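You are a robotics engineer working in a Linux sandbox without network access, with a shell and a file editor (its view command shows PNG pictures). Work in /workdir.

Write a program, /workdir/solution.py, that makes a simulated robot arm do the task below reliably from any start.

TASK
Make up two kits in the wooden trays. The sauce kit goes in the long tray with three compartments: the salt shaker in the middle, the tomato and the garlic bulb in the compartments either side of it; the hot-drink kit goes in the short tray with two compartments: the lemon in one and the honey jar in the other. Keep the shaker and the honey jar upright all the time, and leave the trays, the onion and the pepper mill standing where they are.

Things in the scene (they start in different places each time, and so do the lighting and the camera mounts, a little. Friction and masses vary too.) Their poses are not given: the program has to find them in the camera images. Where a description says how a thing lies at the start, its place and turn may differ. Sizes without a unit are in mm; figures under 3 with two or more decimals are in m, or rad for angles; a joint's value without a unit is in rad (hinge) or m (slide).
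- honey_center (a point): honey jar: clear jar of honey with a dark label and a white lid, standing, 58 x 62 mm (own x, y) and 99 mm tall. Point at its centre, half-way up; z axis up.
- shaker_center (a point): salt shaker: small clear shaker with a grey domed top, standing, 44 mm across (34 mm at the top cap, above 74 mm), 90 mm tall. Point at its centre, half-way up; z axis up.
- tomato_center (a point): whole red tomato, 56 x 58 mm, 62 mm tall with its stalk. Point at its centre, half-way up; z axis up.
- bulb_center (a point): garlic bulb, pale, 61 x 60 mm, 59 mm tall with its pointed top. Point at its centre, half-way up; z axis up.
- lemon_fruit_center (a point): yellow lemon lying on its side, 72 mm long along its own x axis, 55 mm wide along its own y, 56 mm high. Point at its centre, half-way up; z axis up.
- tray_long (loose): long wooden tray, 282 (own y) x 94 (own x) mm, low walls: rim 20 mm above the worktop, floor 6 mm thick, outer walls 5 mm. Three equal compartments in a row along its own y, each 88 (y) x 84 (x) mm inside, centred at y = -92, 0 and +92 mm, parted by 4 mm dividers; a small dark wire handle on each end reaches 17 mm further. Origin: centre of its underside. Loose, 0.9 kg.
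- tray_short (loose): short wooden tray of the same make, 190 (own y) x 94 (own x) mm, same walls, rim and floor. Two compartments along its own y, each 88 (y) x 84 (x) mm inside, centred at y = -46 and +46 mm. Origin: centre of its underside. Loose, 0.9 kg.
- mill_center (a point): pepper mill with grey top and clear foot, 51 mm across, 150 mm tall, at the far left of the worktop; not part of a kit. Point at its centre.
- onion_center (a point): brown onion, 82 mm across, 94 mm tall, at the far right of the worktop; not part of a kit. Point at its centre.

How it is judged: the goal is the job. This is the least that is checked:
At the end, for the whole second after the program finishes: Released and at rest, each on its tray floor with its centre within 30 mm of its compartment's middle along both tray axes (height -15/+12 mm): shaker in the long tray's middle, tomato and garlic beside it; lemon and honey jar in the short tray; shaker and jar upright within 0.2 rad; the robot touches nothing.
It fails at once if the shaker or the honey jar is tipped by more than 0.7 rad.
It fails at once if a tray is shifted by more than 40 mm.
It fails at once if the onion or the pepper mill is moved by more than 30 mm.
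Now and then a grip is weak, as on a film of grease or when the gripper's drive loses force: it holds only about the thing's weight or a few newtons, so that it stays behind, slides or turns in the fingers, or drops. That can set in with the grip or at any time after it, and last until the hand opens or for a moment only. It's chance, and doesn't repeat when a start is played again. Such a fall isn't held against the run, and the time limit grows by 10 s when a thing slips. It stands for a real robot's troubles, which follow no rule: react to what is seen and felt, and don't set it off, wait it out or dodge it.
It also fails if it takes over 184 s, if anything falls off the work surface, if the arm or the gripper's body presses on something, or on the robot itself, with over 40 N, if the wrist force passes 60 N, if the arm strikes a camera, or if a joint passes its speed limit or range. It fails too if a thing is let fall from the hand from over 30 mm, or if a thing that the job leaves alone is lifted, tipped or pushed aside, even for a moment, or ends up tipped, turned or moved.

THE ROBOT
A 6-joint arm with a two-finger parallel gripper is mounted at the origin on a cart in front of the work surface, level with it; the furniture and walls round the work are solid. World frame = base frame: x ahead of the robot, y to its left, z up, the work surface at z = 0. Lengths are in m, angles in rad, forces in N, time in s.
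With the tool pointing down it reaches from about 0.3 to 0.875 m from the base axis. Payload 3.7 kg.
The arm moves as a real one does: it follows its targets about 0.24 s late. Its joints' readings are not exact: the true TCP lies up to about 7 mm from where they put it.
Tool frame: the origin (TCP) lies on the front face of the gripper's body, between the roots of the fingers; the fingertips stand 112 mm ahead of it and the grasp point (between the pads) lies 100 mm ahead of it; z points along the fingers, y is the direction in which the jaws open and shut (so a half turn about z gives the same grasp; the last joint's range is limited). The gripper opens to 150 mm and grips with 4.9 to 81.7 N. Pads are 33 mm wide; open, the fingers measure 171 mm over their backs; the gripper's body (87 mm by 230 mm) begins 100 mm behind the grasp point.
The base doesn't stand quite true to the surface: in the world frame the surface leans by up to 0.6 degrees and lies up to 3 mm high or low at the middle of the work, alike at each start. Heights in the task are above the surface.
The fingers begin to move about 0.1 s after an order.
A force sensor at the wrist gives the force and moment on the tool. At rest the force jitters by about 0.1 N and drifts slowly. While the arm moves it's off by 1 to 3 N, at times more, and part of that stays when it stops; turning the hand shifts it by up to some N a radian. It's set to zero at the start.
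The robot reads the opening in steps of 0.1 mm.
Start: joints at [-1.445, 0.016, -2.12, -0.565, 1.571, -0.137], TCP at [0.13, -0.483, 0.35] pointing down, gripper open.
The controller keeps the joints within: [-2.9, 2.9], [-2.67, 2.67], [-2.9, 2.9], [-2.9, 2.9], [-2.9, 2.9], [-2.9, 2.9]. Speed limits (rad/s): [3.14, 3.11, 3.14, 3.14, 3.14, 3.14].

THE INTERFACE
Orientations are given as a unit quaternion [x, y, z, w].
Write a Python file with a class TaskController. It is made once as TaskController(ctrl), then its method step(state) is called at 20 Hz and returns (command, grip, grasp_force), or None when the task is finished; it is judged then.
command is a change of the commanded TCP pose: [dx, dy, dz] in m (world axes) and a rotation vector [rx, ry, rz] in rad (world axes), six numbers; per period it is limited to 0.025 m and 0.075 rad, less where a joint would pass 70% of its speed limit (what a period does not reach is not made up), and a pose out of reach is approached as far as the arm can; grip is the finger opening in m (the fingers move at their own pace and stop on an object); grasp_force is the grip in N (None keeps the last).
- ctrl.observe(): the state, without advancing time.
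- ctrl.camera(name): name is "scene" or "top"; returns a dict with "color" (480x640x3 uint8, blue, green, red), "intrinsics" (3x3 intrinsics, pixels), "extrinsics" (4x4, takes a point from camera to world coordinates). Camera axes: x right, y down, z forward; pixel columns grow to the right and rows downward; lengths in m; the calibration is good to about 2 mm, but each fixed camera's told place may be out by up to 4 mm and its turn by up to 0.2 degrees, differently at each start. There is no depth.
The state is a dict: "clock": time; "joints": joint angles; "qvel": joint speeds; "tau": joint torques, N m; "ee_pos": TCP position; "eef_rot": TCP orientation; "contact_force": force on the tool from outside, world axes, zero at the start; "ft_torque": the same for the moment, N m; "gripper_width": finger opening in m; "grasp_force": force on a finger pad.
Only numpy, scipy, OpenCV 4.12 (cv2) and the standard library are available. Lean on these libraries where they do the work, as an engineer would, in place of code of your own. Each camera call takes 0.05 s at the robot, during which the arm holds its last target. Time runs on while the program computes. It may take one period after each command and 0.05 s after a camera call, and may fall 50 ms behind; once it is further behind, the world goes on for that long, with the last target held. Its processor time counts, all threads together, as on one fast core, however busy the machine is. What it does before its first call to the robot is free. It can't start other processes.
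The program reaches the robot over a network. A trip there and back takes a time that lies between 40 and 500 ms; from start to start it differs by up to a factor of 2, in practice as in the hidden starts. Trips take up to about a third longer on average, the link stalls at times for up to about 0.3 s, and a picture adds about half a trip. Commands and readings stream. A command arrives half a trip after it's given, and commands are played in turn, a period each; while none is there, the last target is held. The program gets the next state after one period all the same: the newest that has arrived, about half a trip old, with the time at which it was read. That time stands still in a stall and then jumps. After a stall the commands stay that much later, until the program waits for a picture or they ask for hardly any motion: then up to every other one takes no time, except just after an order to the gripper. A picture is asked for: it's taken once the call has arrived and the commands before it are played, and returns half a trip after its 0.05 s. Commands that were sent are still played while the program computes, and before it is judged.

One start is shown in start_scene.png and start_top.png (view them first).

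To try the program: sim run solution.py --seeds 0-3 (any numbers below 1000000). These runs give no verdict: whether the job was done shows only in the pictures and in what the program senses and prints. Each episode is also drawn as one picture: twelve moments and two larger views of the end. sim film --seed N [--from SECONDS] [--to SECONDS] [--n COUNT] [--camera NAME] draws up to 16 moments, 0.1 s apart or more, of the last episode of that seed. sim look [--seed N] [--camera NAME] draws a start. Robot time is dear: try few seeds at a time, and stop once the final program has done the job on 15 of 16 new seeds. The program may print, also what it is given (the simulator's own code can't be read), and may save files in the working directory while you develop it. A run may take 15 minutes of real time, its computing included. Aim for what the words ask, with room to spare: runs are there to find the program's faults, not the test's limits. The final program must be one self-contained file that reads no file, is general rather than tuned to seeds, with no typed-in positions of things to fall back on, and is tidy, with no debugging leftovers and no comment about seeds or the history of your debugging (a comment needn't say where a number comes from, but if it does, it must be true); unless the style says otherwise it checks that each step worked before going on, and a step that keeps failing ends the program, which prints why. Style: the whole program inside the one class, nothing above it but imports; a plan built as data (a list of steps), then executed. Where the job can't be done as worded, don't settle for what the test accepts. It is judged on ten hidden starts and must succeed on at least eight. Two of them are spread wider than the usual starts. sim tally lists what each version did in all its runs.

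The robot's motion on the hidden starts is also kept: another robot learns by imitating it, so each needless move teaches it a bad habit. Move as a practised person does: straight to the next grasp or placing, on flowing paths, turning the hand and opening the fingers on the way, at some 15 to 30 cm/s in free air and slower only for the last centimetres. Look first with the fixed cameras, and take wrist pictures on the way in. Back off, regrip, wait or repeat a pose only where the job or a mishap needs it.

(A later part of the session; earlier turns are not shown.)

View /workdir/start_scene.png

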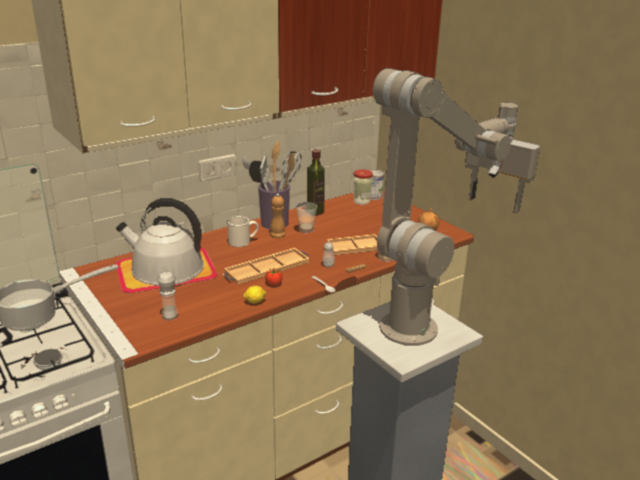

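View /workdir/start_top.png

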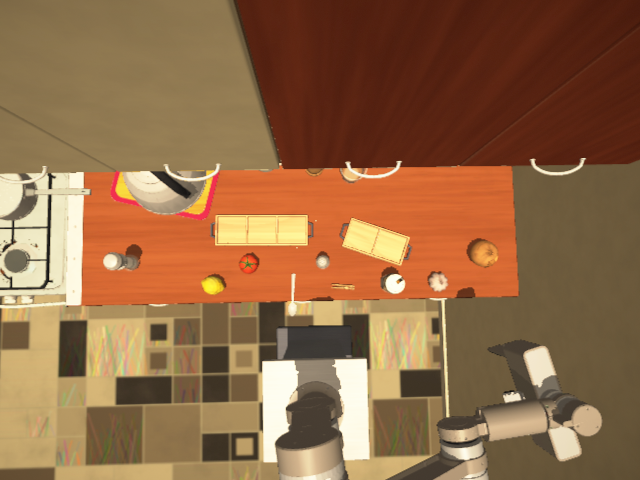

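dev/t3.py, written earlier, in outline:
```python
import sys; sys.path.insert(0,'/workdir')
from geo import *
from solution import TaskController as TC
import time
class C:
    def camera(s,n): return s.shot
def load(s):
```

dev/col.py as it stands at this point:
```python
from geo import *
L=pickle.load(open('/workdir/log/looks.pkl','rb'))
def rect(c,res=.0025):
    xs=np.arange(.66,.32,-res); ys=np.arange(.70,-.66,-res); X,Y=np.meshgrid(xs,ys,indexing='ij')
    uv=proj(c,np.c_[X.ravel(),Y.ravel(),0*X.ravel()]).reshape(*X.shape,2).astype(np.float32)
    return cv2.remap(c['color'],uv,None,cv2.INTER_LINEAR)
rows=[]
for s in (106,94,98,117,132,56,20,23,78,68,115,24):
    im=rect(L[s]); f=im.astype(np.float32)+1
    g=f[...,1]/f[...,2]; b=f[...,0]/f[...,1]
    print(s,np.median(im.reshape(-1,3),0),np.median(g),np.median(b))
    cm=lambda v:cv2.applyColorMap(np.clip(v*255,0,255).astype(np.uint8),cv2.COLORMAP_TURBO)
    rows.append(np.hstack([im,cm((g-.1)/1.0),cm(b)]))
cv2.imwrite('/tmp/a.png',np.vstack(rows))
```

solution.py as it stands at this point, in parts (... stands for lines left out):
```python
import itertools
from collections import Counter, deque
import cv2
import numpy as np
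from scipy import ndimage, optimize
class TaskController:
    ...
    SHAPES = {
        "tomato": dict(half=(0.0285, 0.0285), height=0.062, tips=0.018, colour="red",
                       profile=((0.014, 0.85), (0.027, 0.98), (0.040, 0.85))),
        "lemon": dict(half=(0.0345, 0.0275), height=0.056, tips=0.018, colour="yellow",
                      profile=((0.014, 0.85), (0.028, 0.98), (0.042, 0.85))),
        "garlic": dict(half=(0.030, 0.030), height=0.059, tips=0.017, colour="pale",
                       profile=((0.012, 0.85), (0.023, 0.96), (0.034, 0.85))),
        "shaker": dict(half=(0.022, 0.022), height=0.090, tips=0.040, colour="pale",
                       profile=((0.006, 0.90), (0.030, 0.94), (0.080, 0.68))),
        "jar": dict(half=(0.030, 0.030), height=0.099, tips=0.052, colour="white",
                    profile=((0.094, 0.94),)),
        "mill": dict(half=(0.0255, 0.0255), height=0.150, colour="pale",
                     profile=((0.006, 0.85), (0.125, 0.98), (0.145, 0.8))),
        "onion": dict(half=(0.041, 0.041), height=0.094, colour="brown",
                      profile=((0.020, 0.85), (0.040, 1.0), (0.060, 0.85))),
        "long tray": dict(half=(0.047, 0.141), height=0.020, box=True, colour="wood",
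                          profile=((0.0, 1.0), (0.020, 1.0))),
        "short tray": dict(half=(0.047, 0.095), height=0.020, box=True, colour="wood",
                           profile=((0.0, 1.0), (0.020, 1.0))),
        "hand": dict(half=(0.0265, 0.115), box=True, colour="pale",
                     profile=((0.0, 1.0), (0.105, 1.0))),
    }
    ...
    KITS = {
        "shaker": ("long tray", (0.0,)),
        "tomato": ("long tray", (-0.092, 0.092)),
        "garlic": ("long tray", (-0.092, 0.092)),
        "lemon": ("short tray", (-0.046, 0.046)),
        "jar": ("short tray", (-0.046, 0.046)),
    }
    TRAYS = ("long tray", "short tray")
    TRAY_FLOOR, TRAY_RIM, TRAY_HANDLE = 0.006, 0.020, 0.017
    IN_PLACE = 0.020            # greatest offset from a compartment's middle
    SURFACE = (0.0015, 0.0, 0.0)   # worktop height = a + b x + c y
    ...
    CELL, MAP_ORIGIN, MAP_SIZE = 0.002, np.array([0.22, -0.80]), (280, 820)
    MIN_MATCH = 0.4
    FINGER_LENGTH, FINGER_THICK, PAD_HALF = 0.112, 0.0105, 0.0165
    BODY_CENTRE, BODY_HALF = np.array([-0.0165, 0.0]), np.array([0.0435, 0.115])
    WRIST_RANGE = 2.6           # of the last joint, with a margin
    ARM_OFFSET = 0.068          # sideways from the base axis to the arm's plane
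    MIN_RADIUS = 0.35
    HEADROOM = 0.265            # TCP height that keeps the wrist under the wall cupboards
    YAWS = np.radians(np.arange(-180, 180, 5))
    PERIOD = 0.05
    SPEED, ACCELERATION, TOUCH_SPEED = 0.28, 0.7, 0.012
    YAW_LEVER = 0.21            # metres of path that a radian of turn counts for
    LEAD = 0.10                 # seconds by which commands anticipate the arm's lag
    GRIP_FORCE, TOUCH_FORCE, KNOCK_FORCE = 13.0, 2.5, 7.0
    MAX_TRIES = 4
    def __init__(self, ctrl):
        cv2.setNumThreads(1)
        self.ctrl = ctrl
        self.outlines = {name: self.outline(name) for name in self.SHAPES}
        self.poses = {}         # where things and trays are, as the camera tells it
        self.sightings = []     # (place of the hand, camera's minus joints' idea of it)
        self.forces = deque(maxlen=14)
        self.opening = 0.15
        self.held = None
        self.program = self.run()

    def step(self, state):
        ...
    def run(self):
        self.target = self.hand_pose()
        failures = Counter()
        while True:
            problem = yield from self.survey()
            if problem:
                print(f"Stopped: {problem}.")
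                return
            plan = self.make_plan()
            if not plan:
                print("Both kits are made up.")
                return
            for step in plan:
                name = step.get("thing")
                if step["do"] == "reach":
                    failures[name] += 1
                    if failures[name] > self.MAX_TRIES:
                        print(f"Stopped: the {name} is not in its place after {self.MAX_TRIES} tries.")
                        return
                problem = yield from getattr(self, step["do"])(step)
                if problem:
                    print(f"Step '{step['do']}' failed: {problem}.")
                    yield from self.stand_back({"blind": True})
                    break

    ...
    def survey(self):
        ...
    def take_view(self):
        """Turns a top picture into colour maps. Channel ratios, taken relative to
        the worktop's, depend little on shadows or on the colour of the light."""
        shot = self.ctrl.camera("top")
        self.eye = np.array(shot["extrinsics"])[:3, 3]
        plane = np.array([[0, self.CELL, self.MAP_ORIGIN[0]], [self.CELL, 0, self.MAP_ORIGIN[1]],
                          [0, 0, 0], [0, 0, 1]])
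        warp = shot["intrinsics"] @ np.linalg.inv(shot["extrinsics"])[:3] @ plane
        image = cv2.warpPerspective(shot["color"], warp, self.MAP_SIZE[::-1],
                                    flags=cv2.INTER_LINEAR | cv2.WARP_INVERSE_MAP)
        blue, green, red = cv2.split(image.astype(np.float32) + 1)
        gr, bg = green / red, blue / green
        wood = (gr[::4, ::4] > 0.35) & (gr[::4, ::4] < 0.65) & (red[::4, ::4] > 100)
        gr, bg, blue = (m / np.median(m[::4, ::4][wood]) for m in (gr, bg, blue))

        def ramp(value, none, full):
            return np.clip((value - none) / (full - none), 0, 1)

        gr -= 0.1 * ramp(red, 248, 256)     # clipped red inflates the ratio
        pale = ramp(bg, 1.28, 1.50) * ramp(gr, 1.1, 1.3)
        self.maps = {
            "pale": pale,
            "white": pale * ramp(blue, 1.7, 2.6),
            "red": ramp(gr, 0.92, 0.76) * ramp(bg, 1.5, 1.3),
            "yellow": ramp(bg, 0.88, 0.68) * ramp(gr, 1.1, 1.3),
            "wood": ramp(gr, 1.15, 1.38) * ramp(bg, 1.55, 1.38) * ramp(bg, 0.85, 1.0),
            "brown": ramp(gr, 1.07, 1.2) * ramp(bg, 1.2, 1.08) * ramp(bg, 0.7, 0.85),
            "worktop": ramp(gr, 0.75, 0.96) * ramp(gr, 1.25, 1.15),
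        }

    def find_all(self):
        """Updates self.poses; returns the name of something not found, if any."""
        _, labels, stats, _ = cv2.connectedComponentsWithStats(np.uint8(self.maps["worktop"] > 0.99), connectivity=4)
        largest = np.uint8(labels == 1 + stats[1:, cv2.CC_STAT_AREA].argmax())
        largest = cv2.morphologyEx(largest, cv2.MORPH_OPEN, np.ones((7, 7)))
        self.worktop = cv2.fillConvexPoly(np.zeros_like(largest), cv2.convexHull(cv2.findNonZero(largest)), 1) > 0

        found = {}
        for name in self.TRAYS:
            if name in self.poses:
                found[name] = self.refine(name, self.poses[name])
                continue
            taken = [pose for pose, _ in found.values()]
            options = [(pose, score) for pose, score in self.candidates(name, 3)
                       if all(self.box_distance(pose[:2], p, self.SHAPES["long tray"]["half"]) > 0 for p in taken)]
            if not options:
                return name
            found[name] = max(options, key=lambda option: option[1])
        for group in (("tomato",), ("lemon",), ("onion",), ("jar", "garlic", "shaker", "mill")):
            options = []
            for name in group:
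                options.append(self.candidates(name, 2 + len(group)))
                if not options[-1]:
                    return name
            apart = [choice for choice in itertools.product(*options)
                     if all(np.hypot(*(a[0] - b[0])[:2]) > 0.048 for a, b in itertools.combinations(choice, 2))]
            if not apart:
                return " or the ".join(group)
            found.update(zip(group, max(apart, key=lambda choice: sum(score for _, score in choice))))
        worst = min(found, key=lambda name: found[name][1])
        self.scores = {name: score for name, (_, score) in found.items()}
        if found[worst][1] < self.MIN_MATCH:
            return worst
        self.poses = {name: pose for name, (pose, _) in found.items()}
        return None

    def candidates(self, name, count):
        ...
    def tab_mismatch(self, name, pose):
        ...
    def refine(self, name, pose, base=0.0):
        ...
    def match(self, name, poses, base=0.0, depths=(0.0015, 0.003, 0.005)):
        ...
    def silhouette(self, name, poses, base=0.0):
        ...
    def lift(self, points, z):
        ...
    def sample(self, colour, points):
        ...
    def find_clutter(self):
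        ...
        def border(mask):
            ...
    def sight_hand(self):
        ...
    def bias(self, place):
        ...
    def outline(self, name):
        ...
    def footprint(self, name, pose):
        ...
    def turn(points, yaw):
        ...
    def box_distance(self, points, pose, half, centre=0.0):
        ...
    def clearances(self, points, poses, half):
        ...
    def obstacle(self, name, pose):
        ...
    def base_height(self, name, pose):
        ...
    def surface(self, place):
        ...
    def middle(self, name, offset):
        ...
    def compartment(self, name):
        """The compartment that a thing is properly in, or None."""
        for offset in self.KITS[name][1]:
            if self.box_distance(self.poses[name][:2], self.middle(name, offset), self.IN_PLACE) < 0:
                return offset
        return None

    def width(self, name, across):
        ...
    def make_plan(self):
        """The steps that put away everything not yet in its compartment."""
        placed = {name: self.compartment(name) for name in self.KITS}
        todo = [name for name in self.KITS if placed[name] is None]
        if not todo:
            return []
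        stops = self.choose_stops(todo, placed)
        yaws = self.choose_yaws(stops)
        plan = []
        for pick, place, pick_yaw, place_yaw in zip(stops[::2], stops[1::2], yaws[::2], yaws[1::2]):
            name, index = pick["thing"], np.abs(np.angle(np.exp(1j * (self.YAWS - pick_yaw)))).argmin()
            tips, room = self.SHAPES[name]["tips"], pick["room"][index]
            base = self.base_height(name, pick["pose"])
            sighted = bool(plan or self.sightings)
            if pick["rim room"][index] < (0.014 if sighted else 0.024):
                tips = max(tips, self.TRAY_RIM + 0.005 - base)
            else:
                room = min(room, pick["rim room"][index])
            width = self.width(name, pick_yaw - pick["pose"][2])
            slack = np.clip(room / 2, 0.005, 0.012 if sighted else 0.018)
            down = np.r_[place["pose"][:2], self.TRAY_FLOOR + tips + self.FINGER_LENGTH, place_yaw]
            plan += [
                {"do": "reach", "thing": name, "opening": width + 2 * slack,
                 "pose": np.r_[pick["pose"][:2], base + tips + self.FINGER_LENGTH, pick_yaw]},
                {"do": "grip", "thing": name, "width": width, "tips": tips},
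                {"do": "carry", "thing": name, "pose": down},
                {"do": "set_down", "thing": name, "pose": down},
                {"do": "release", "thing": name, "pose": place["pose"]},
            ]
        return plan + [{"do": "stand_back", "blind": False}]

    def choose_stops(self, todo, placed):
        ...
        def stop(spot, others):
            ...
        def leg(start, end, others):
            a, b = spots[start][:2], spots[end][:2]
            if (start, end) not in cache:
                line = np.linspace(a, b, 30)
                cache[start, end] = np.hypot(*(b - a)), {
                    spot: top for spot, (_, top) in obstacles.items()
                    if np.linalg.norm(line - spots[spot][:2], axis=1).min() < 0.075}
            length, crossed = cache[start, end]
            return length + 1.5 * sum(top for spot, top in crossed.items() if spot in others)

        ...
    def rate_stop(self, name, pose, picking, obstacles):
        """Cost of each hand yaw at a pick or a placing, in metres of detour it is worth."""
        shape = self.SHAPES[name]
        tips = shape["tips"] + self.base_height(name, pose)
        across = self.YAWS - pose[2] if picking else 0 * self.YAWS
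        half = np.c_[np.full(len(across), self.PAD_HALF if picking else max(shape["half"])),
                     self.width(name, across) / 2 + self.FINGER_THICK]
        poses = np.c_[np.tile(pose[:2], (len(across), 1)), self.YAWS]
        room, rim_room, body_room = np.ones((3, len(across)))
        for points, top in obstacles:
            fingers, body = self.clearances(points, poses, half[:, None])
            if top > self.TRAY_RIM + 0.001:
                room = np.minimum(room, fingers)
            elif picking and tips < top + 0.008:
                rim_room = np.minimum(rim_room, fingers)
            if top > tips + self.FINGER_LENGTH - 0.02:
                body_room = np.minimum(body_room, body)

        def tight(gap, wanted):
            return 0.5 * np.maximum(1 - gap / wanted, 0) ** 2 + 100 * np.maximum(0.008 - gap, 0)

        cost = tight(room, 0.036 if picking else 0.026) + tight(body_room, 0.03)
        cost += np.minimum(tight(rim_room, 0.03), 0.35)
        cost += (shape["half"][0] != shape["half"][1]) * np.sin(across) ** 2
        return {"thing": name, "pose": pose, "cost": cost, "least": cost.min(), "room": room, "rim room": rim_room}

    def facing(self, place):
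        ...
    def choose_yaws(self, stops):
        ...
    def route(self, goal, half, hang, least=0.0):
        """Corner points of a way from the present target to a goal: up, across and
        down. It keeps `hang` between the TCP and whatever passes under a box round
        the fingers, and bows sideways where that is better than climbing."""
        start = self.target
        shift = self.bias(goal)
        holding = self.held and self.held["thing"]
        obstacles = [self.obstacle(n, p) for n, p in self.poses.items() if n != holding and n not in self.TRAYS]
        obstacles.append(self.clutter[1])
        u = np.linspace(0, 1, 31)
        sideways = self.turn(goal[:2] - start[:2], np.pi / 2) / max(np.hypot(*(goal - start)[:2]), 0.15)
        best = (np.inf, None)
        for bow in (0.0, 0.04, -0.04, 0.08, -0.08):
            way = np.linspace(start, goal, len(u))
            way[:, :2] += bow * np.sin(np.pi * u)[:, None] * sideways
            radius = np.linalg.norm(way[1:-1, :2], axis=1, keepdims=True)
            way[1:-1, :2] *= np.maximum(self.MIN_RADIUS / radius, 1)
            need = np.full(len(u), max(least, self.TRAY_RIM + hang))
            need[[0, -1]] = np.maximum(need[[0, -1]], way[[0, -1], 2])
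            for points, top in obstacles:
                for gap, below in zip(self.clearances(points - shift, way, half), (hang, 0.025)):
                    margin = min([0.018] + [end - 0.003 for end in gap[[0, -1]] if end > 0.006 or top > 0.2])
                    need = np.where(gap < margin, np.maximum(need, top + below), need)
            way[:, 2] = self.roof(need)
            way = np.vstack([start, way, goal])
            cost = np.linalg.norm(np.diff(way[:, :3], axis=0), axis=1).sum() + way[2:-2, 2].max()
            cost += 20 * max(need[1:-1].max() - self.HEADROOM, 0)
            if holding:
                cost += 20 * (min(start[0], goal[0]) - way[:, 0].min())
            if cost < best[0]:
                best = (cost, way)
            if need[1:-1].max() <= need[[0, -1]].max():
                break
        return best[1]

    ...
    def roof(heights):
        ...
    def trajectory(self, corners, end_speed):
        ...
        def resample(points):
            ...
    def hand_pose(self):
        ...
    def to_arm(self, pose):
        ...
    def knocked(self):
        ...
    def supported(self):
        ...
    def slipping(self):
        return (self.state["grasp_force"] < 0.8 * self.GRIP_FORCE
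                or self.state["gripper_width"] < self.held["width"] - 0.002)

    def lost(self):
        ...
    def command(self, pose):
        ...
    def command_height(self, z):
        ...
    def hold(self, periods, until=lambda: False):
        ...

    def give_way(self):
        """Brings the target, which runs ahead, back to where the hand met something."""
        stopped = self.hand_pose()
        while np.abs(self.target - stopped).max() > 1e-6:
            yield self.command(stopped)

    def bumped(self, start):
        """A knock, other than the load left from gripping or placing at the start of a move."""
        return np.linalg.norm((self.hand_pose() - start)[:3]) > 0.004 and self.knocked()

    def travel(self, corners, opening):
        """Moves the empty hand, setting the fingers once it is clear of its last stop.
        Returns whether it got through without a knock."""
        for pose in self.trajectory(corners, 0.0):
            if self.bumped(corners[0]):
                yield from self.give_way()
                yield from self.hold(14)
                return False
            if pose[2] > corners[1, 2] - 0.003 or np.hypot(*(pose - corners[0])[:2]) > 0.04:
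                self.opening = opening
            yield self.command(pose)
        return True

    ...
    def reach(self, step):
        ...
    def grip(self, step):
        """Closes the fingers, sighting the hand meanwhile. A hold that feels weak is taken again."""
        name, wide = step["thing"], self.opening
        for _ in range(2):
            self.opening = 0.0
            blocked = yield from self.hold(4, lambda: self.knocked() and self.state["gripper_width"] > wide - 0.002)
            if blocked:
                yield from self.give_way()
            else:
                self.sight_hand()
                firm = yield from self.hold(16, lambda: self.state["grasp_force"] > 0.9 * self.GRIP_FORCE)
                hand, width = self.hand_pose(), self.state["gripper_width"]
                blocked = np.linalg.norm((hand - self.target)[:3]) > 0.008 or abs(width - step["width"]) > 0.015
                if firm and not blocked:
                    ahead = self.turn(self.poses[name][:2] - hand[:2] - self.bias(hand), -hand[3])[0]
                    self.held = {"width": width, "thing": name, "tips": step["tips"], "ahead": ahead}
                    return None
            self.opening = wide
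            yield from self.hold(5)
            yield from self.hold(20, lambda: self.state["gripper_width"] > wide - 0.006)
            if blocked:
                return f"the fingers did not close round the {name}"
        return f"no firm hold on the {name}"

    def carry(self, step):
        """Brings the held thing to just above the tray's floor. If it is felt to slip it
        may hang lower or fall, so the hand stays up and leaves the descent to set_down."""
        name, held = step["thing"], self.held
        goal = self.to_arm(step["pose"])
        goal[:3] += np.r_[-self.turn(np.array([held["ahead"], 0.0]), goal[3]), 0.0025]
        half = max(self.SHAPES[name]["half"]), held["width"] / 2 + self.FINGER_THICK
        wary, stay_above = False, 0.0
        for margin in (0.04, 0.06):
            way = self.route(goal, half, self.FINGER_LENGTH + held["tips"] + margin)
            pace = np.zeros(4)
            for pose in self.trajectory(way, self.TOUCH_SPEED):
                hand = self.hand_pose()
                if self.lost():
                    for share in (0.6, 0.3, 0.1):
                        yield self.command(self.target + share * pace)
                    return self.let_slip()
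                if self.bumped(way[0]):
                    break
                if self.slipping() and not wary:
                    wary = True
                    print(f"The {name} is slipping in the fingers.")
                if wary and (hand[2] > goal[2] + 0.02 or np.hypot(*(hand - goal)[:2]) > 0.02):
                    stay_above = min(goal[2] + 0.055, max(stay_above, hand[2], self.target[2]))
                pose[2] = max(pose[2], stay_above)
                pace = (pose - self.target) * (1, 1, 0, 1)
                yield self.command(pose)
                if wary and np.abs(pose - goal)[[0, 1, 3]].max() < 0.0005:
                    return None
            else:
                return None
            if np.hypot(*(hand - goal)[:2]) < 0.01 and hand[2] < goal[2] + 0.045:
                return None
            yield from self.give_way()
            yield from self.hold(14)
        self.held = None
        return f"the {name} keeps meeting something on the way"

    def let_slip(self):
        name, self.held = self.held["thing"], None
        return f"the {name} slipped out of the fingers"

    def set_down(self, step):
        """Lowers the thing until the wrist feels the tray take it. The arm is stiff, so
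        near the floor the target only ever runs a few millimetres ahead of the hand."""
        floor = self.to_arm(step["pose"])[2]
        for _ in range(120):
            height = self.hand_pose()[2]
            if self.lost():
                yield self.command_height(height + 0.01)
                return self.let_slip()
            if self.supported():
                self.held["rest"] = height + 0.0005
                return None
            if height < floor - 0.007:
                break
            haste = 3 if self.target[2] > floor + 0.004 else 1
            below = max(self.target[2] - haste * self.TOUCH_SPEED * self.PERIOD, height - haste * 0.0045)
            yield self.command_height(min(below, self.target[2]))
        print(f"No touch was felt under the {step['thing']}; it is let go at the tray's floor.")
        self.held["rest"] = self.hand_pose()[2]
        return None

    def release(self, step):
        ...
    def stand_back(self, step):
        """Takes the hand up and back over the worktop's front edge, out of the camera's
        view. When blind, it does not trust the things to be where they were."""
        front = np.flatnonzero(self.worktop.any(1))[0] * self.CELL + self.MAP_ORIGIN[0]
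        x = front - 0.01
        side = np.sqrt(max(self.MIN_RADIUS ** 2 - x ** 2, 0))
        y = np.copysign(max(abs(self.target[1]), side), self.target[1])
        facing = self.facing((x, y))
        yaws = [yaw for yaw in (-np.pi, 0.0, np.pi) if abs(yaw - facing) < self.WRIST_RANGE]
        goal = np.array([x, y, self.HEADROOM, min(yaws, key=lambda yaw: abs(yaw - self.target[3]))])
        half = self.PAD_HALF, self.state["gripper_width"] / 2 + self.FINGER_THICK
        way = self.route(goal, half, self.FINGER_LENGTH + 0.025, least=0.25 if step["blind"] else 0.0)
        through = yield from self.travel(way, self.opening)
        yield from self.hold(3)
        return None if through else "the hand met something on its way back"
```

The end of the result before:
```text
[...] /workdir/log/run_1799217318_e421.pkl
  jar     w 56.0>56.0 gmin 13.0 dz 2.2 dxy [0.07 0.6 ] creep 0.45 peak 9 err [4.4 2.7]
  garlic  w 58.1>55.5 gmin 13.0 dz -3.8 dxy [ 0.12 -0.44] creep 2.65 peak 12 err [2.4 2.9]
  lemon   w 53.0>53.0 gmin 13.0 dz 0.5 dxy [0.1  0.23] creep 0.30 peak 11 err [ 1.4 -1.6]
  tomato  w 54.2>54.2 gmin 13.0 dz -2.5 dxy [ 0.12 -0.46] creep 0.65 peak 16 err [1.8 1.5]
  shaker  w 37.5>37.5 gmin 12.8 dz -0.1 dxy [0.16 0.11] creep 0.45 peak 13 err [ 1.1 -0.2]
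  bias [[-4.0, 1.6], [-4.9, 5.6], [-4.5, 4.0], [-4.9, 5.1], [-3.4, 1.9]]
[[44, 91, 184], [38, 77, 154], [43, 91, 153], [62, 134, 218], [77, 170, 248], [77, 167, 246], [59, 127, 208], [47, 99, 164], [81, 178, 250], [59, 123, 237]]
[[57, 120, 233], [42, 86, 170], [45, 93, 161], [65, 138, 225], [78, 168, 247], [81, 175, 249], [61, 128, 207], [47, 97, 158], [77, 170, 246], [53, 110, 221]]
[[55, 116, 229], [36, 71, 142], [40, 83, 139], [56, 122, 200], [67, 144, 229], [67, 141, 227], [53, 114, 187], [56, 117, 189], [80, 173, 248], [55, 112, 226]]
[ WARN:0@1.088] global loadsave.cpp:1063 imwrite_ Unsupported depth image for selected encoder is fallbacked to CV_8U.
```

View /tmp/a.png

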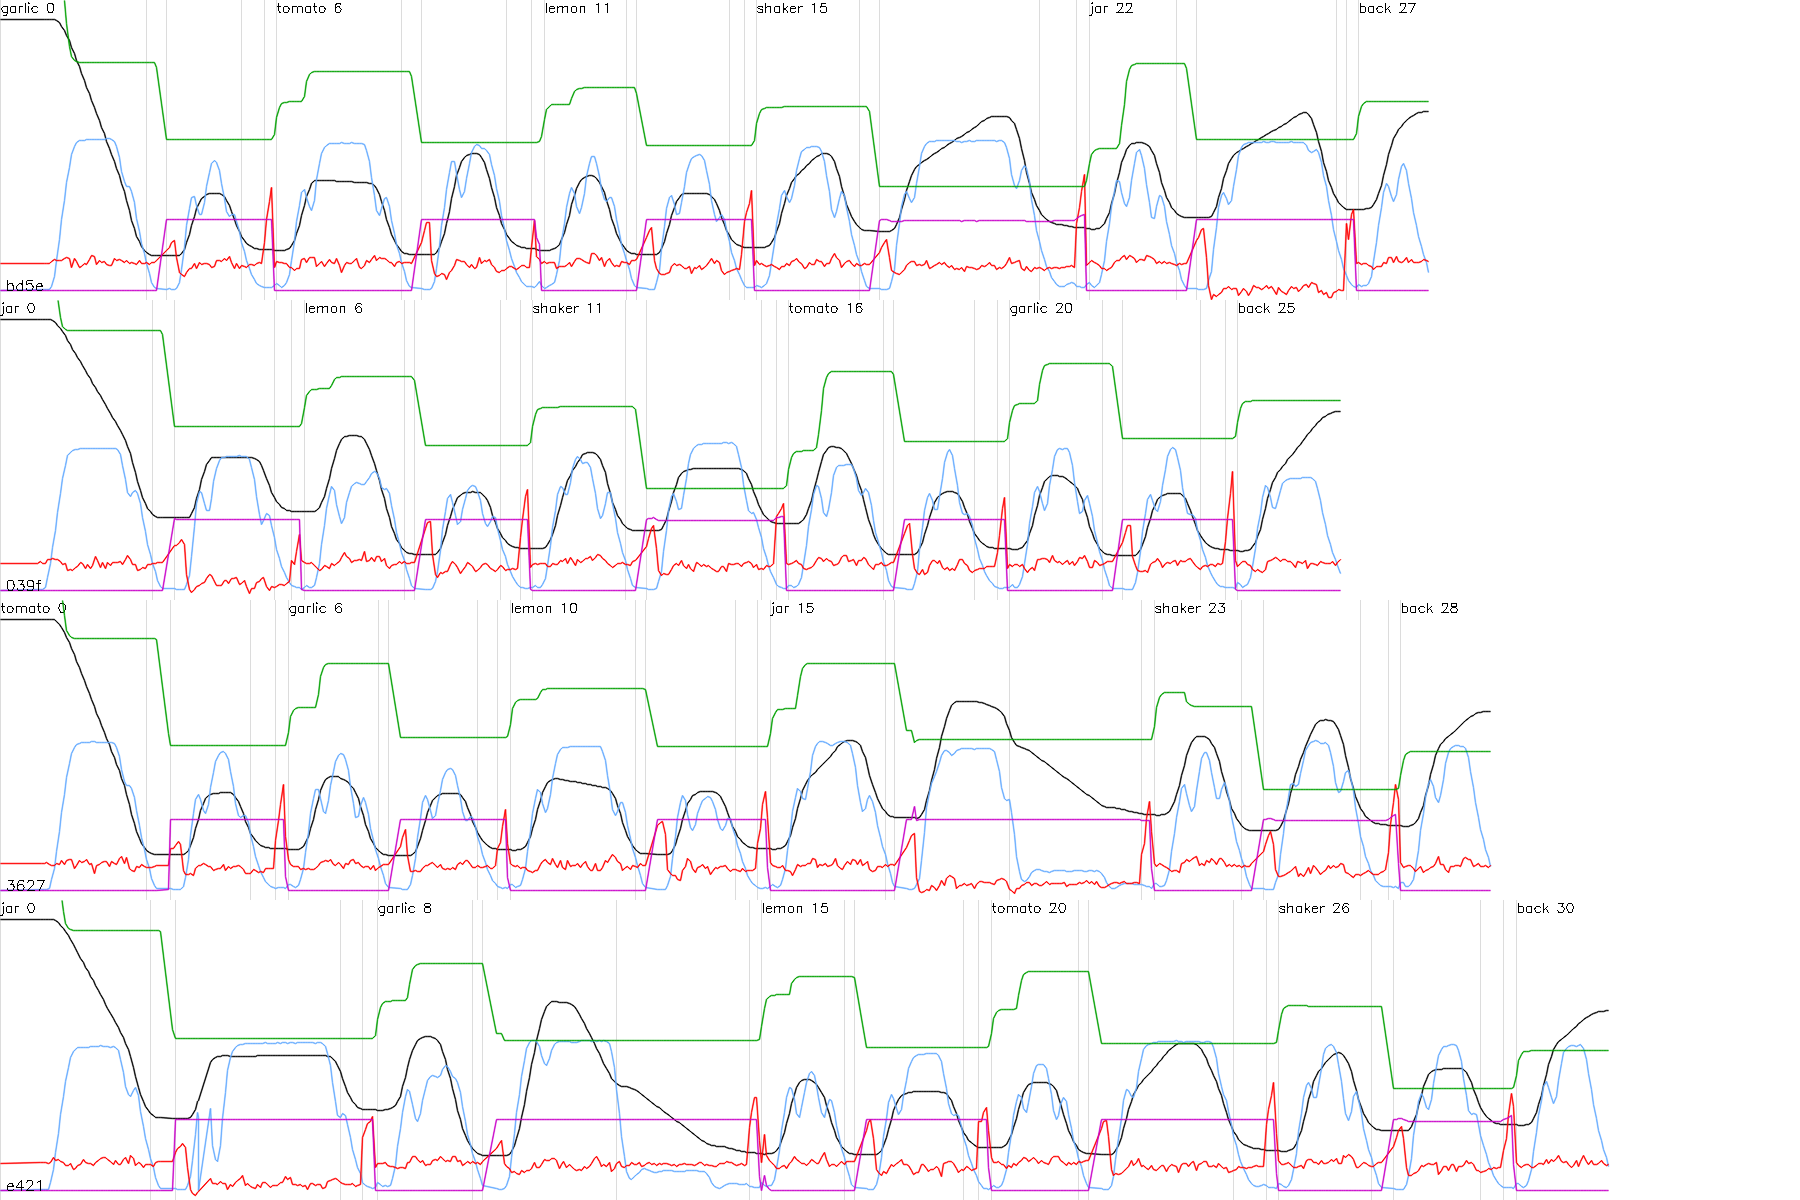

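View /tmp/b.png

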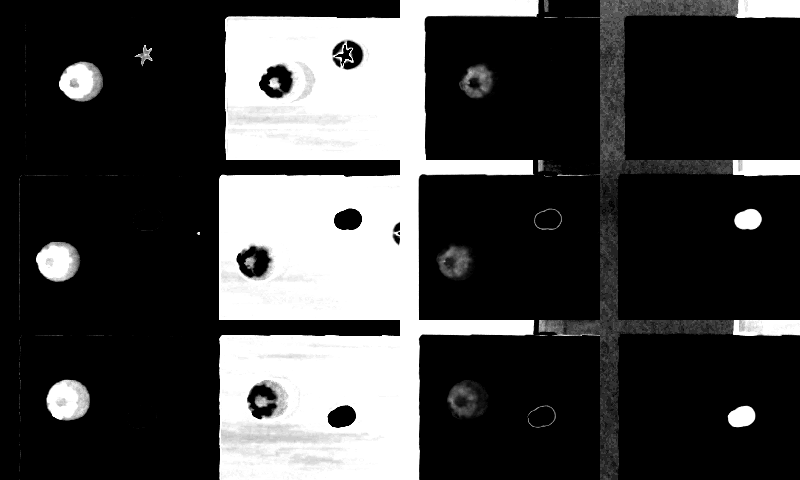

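```bash
cd /workdir; python3 - <<'E'
s=open('solution.py').read()
def R(a,b):
    global s
    assert s.count(a)==1,(a,s.count(a)); s=s.replace(a,b)
R('''        wood = (gr[::4, ::4] > 0.35) & (gr[::4, ::4] < 0.65) & (red[::4, ::4] > 100)
        gr, bg, blue = (m / np.median(m[::4, ::4][wood]) for m in (gr, bg, blue))
''','''        orange = ((gr > 0.35) & (gr < 0.65) & (red > 100) & (red < 250))[::4, ::4]
        gr, bg, blue = (m / np.median(m[::4, ::4][orange]) for m in (gr, bg, blue))
''')
R('ramp(gr, 1.07, 1.2) * ramp(bg, 1.2, 1.08)','ramp(gr, 1.05, 1.16) * ramp(bg, 1.2, 1.08)')
R("length + 1.5 * sum(","length + 2.5 * sum(")
R("for bow in (0.0, 0.04, -0.04, 0.08, -0.08):","for bow in (0.0, 0.04, -0.04, 0.08, -0.08, 0.12, -0.12):")
R('''.sum() + way[2:-2, 2].max()
            cost += 20 * max(need[1:-1].max() - self.HEADROOM, 0)
            if holding:
                cost += 20 * (min(start[0], goal[0]) - way[:, 0].min())
''','''.sum() + abs(bow) / 4
            cost += 20 * max(need[1:-1].max() - self.HEADROOM, 0)
            if holding:     # what may be dropped is carried low and away from the edge
                cost += 2 * need.max() + 20 * max(min(start[0], goal[0], self.front + 0.07) - way[:, 0].min(), 0)
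''')
R('''        front = np.flatnonzero(self.worktop.any(1))[0] * self.CELL + self.MAP_ORIGIN[0]
        x = front - 0.01
''','''        x = self.front - 0.01
''')
R('''findNonZero(largest)), 1) > 0
''','''findNonZero(largest)), 1) > 0
        self.front = np.flatnonzero(self.worktop.any(1))[0] * self.CELL + self.MAP_ORIGIN[0]
''')
R('''    def bumped(self, start):
        """A knock, other than the load left from gripping or placing at the start of a move."""
        return np.linalg.norm((self.hand_pose() - start)[:3]) > 0.004 and self.knocked()
''','''    def under_way(self, start):
        """Whether the hand has left a stop, and with it the loads of gripping or placing."""
        return np.linalg.norm((self.hand_pose() - start)[:3]) > 0.005
''')
R("if self.bumped(corners[0]):","if self.under_way(corners[0]) and self.knocked():")
R('''                if self.bumped(way[0]):
                    break
                if self.slipping() and not wary:
''','''                if not self.under_way(way[0]):
                    held["seated"] = self.state["gripper_width"]
                elif self.knocked():
                    break
                if self.slipping() and not wary:
''')
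R('self.held["width"] - 0.002)','self.held["seated"] - 0.003)')
R('{"width": width, "thing": name, "tips": step["tips"], "ahead": ahead}','{"thing": name, "width": width, "seated": width, "tips": step["tips"], "ahead": ahead}')
R("            if self.supported():","            if self.supported() or self.knocked():")
R("for _ in range(120):","for _ in range(200):")
# re-seating after a fall
R('''        name, self.held = self.held["thing"], None
''','''        name, self.held = self.held["thing"], None
        if name in self.UPRIGHT:
            self.fallen.add(name)
''')
R('''        self.held = None
        self.poses[name] = np.r_''','''        self.held = None
        self.fallen.discard(name)
        self.poses[name] = np.r_''')
R('''        self.held = None
        self.program''','''        self.held = None
        self.fallen = set()     # upright things that have slipped and may lean on a rim
        self.program''')
R('''    TRAYS = (''','''    UPRIGHT = ("shaker", "jar")
    TRAYS = (''')
R('''        """The compartment that a thing is properly in, or None."""
        for offset in self.KITS[name][1]:
            if self.box_distance(self.poses[name][:2], self.middle(name, offset), self.IN_PLACE) < 0:
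                return offset
        return None
''','''        """The compartment that a thing is properly in, or None. A fall can leave an upright
        thing leaning on the rim, which shows from above only as a small offset."""
        tolerance = 0.005 if name in self.fallen else self.IN_PLACE
        for offset in self.KITS[name][1]:
            if self.box_distance(self.poses[name][:2], self.middle(name, offset), tolerance) < 0:
                return offset
        return None

    def best_yaw(self, name, pose):
        """The hand yaw that a thing should be picked with, or None if any will do: jaws
        across the lemon, and along the way a fallen thing may lean, so as to right it."""
        if name in self.fallen and self.base_height(name, pose):
            middle = min((self.middle(name, offset) for offset in self.KITS[name][1]),
                         key=lambda middle: np.hypot(*(middle - pose)[:2]))
            lean = np.abs(self.turn((pose - middle)[:2], -middle[2]))
            return middle[2] + np.pi / 2 * (lean[0] > lean[1])
        return pose[2] if len(set(self.SHAPES[name]["half"])) > 1 else None
''')
R('''        cost += (shape["half"][0] != shape["half"][1]) * np.sin(across) ** 2
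''','''        if picking and self.best_yaw(name, pose) is not None:
            cost += np.sin(self.YAWS - self.best_yaw(name, pose)) ** 2
''')
open('solution.py','w').write(s)
E
cat > dev/mock.py <<'E'
# kinematic stand-in for the arm, to check plans and routes on the start pictures
from t3 import *
import io,contextlib
def sim(s):
    t=load(s); st=dict(log[0][0]); p=t.target.copy(); q=[p.copy()]*5; tgt=p.copy(); w=.15; rec=[]; cur=[None]; cpu=[]
    t.ctrl.observe=lambda: st
    t.sight_hand=lambda: t.sightings.append((t.target[:2].copy(),np.zeros(2)))
    for n in ('reach','grip','carry','set_down','release','stand_back'):
        def wrap(f,n=n):
            def g(step):
                cur[0]=(n,step); r=yield from f(step)
                if n=='stand_back': cur[0]='end'; yield None
                return r
            return g
        setattr(t,n,wrap(getattr(t,n)))
    size=0; oq=[.15]*3
    for k in range(2000):
        t0=time.process_time(); o=t.step(st); cpu.append(time.process_time()-t0)
        if o is None: break
        tgt=tgt+np.r_[o[0][:3],o[0][5]]; q.append(tgt); p=p+(q.pop(0)-p)*.3; oq.append(o[1]); op=oq.pop(0)
        n,step=cur[0]
        if n=='grip': size=step['width']-.002
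        w+=np.clip(max(op,size)-w,-.0088,.0088); g=13*(op<size and w<size+1e-4)
        if n=='reach': size=0
        fz=0
        if n=='set_down' and p[2]<t.to_arm(step['pose'])[2]: fz=5
        st=dict(st,clock=k*.05,ee_pos=p[:3].copy(),eef_rot=np.array([np.cos(p[3]/2),np.sin(p[3]/2),0,0]),gripper_width=w,grasp_force=g,contact_force=np.array([0,0,fz]))
        # true clearances of fingers, held thing and body to everything else
        cf=cb=1; held=t.held
        for m,pose in t.poses.items():
            if held and m==held['thing']: continue
            pts,top=t.obstacle(m,pose); me=(m==step.get('thing')) or (rec and np.hypot(*(pose[:2]-p[:2]))<.02)
            d=min(t.box_distance(pts,p,(.0165,.00525),np.array([0,sg*(w/2+.00525)])).min() for sg in(-1,1))
            if not me and not (m in t.TRAYS and n!='reach' and n!='grip' and not(n=='carry' and len(rec) and np.hypot(*(p[:2]-step['pose'][:2]))>.02)) and not(m in t.TRAYS and t.box_distance(p[:2],pose,t.SHAPES[m]['half'])<0): cf=min(cf,max(d,p[2]-.112-top))
            if held and m not in t.TRAYS: cf=min(cf,max(np.linalg.norm(pts-p[:2],axis=1).min()-.03,p[2]-.112-held['tips']-top))
            cb=min(cb,max(t.box_distance(pts,p,t.BODY_HALF,t.BODY_CENTRE).min(),p[2]-top))
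        ct=t.box_distance(t.clutter[1][0],p,t.BODY_HALF,t.BODY_CENTRE).min()
        rec.append((cf,cb,ct,p[2]-.112-held['tips'] if held else 0,abs(p[3]-t.facing(p)),np.hypot(*p[:2]),p[2] if p[0]>.55 else 0,p[0]))
    r=np.array(rec)
    return [s,len(r)*.05,cur[0]=='end',*r[:,:3].min(0)*1e3,r[:,3].max()*1e3,r[:,4].max(),r[:,5].min(),r[:,6].max(),r[:,7].max(),max(cpu[1:])*1e3]
if __name__=='__main__':
    from multiprocessing import Pool
    A=np.array(Pool(4).map(sim,sorted(L)))
    np.set_printoptions(precision=2); print('seed time ok finger body tall carry_h q6 rmin zback xmax cpu'); print(np.percentile(A,[0,5,50,95,100],axis=0))
    for c in (3,4,5): print(A[np.argsort(A[:,c])[:5]])
    print(A[np.argsort(-A[:,9])[:5]])
E
cd dev; python3 t3.py | tail -6; python3 mock.py | tail -40
```

```text
['long tray', 'short tray', 'tomato', 'lemon', 'onion', 'jar', 'garlic', 'shaker', 'mill']
[[0.8289 0.8484 0.6446 0.7614 0.6316 0.742  0.7052 0.7282 0.7078]
 [0.8559 0.865  0.6991 0.8114 0.716  0.7937 0.7928 0.7647 0.7634]
 [0.9165 0.9127 0.7922 0.8612 0.8209 0.86   0.852  0.89   0.8186]]
[102  77 130  71  20  23  20 108  33]
time [0.2546 0.1159] [0.3524 0.1816]
seed time ok finger body tall carry_h q6 rmin zback xmax cpu
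[[  0.    25.45   1.     3.93   3.68 -20.26  59.86   0.47   0.35   0.     0.51   2.99]
 [  6.95  26.3    1.     7.07  19.94  13.72  59.96   0.59   0.35   0.     0.54   4.21]
 [ 69.5   28.75   1.    13.48  29.61  30.29 101.98   1.31   0.37   0.19   0.55  16.42]
 [132.05  31.75   1.    19.34  37.61  60.1  142.43   2.33   0.43   0.24   0.59  21.72]
 [139.    32.9    1.    21.01  44.62  82.48 144.88   2.57   0.46   0.27   0.62  23.61]]
[[ 58.    28.2    1.     3.93  25.63  29.87  60.     0.92   0.45   0.2    0.57   9.27]
 [  4.    29.6    1.     4.    25.63  29.94  60.     0.85   0.36   0.22   0.56  15.38]
 [ 91.    29.75   1.     4.05  29.61  73.02 144.38   1.44   0.35   0.     0.54  18.04]
 [ 87.    28.95   1.     4.18  29.62  28.78  60.     0.98   0.35   0.     0.55  12.46]
 [ 75.    26.65   1.     4.18  28.51  26.95 107.42   0.58   0.36   0.23   0.56  10.8 ]]
[[ 59.    28.75   1.     9.2    3.68  -0.32 118.77   2.23   0.35   0.     0.54  20.88]
 [106.    32.05   1.    12.32   8.81  15.83 101.79   1.87   0.37   0.18   0.55  22.09]
 [ 42.    29.55   1.    16.7    8.89  13.25 104.71   2.11   0.42   0.22   0.56  16.82]
 [ 72.    27.05   1.     7.27  13.3   13.75 104.51   0.59   0.35   0.22   0.56  10.72]
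 [126.    29.95   1.     9.47  17.14  20.53 101.7    0.82   0.39   0.22   0.55  19.89]]
[[ 68.    29.55   1.     8.47  22.3  -20.26 144.88   2.2    0.4    0.21   0.55  19.05]
 [ 34.    29.7    1.    14.94  20.81 -15.57 122.99   1.32   0.35   0.27   0.62  20.02]
 [ 44.    31.05   1.    14.14  18.46 -14.14 144.58   1.63   0.41   0.     0.54  21.43]
 [135.    30.75   1.    14.51  27.1   -8.64 144.59   1.4    0.35   0.18   0.55  23.61]
 [ 59.    28.75   1.     9.2    3.68  -0.32 118.77   2.23   0.35   0.     0.54  20.88]]
[[ 34.    29.7    1.    14.94  20.81 -15.57 122.99   1.32   0.35   0.27   0.62  20.02]
 [ 86.    27.4    1.    13.77  26.63  17.92 109.59   0.93   0.39   0.27   0.58  16.28]
 [ 82.    28.05   1.    13.76  32.56  48.36 104.98   0.89   0.41   0.26   0.58  18.24]
 [108.    28.4    1.     8.56  37.63  27.1  104.79   0.84   0.42   0.26   0.57  16.04]
 [ 83.    28.65   1.    14.63  30.42  54.94 107.42   0.59   0.35   0.25   0.56  11.81]]
```

```bash
cd /workdir/dev; python3 - <<'E'
s=open('mock.py').read()
s=s.replace("def sim(s):","def sim(s,draw=False):").replace("    r=np.array(rec)\n","""    r=np.array(rec)
    if draw:
        im=cv2.resize(L[s]['color'],None,fx=2.5,fy=2.5); U=lambda P,z=0:np.int32(proj(L[s],np.c_[P,np.full(len(P),z)])*2.5+1)
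        for u in U(t.clutter[1][0]): cv2.circle(im,tuple(u),1,(255,255,0),-1)
        for m in('mill','onion'): cv2.polylines(im,[U(t.footprint(m,t.poses[m]))],True,(255,0,0))
        for p,h,_ in tr: cv2.circle(im,tuple(U(p[None,:2])[0]),2,(0,0,0) if h else (255,255,255),-1)
        for c,col in ((0,(0,255,0)),(1,(255,0,0)),(2,(255,0,255)),(6,None)):
            k=r[:,c].argmin() if col else r[:,c].argmax(); p=tr[k][0]; print(s,c,r[k,c].round(4),tr[k][2],p.round(3))
            if col: cv2.polylines(im,[U(p[:2]+t.turn(t.BODY_CENTRE+t.BODY_HALF*np.array([[1,1],[1,-1],[-1,-1],[-1,1]]),p[3]))],True,col)
        cy=int(proj(L[s],[.53,0,0])[0,1]*2.5); return im[cy-190:cy+190,200:1400]
""").replace("        rec.append((cf","        tr.append((p.copy(),bool(held),(n,step.get('thing'))))\n        rec.append((cf").replace("rec=[];","rec=[]; tr=[];")
open('mock.py','w').write(s)
E
python3 -c "
from mock import *
cv2.imwrite('/tmp/a.png',np.vstack([sim(s,True) for s in (59,68,34,44,106)])); sim(58,True); sim(4,True); sim(42,True)"
```

View /tmp/a.png

```text
59 0 0.0092 ('grip', 'lemon') [ 0.512  0.009  0.141 -0.349]
59 1 0.0037 ('carry', 'shaker') [0.486 0.439 0.154 2.356]
59 2 -0.0003 ('carry', 'shaker') [0.469 0.402 0.268 2.323]
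59 6 0.0 ('reach', 'tomato') [ 0.13  -0.483  0.35  -1.308]
68 0 0.0085 ('reach', 'lemon') [ 0.435 -0.118  0.14   1.137]
68 1 0.0223 ('reach', 'tomato') [0.499 0.427 0.166 2.782]
68 2 -0.0203 ('carry', 'tomato') [0.507 0.332 0.274 2.627]
68 6 0.2118 ('carry', 'shaker') [ 0.551 -0.122  0.212  0.576]
34 0 0.0149 ('reach', 'garlic') [ 0.527  0.144  0.223 -0.489]
34 1 0.0208 ('carry', 'lemon') [ 0.537  0.468  0.133 -0.698]
34 2 -0.0156 ('carry', 'shaker') [ 0.621 -0.086  0.275 -0.916]
34 6 0.275 ('carry', 'shaker') [ 0.614 -0.004  0.275 -0.881]
44 0 0.0141 ('carry', 'shaker') [ 0.482  0.225  0.228 -0.963]
44 1 0.0185 ('carry', 'lemon') [ 0.518  0.493  0.133 -0.96 ]
44 2 -0.0141 ('carry', 'lemon') [ 0.5    0.378  0.274 -1.004]
44 6 0.0 ('reach', 'jar') [ 0.13  -0.483  0.35  -1.308]
106 0 0.0123 ('reach', 'garlic') [0.534 0.178 0.185 0.524]
106 1 0.0088 ('carry', 'tomato') [0.482 0.431 0.132 0.698]
106 2 0.0158 ('carry', 'tomato') [0.482 0.431 0.133 0.698]
106 6 0.1841 ('stand_back', None) [ 0.55  -0.175  0.184  0.086]
58 0 0.0039 ('reach', 'garlic') [0.537 0.169 0.213 0.097]
58 1 0.0256 ('carry', 'garlic') [0.426 0.362 0.131 0.524]
58 2 0.0299 ('reach', 'lemon') [0.545 0.256 0.171 0.087]
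58 6 0.2046 ('stand_back', None) [ 0.554 -0.315  0.205 -0.   ]
4 0 0.004 ('reach', 'garlic') [0.536 0.181 0.221 0.181]
4 1 0.0256 ('carry', 'garlic') [0.427 0.381 0.131 0.349]
4 2 0.0299 ('carry', 'jar') [ 0.52   0.238  0.222 -0.198]
4 6 0.224 ('carry', 'jar') [ 0.55   0.112  0.224 -0.319]
42 0 0.0167 ('reach', 'lemon') [ 0.47  -0.171  0.233  0.561]
42 1 0.0089 ('reach', 'tomato') [0.498 0.419 0.153 2.702]
42 2 0.0133 ('carry', 'tomato') [0.464 0.389 0.189 2.529]
42 6 0.2188 ('carry', 'shaker') [0.55  0.176 0.219 1.713]
```

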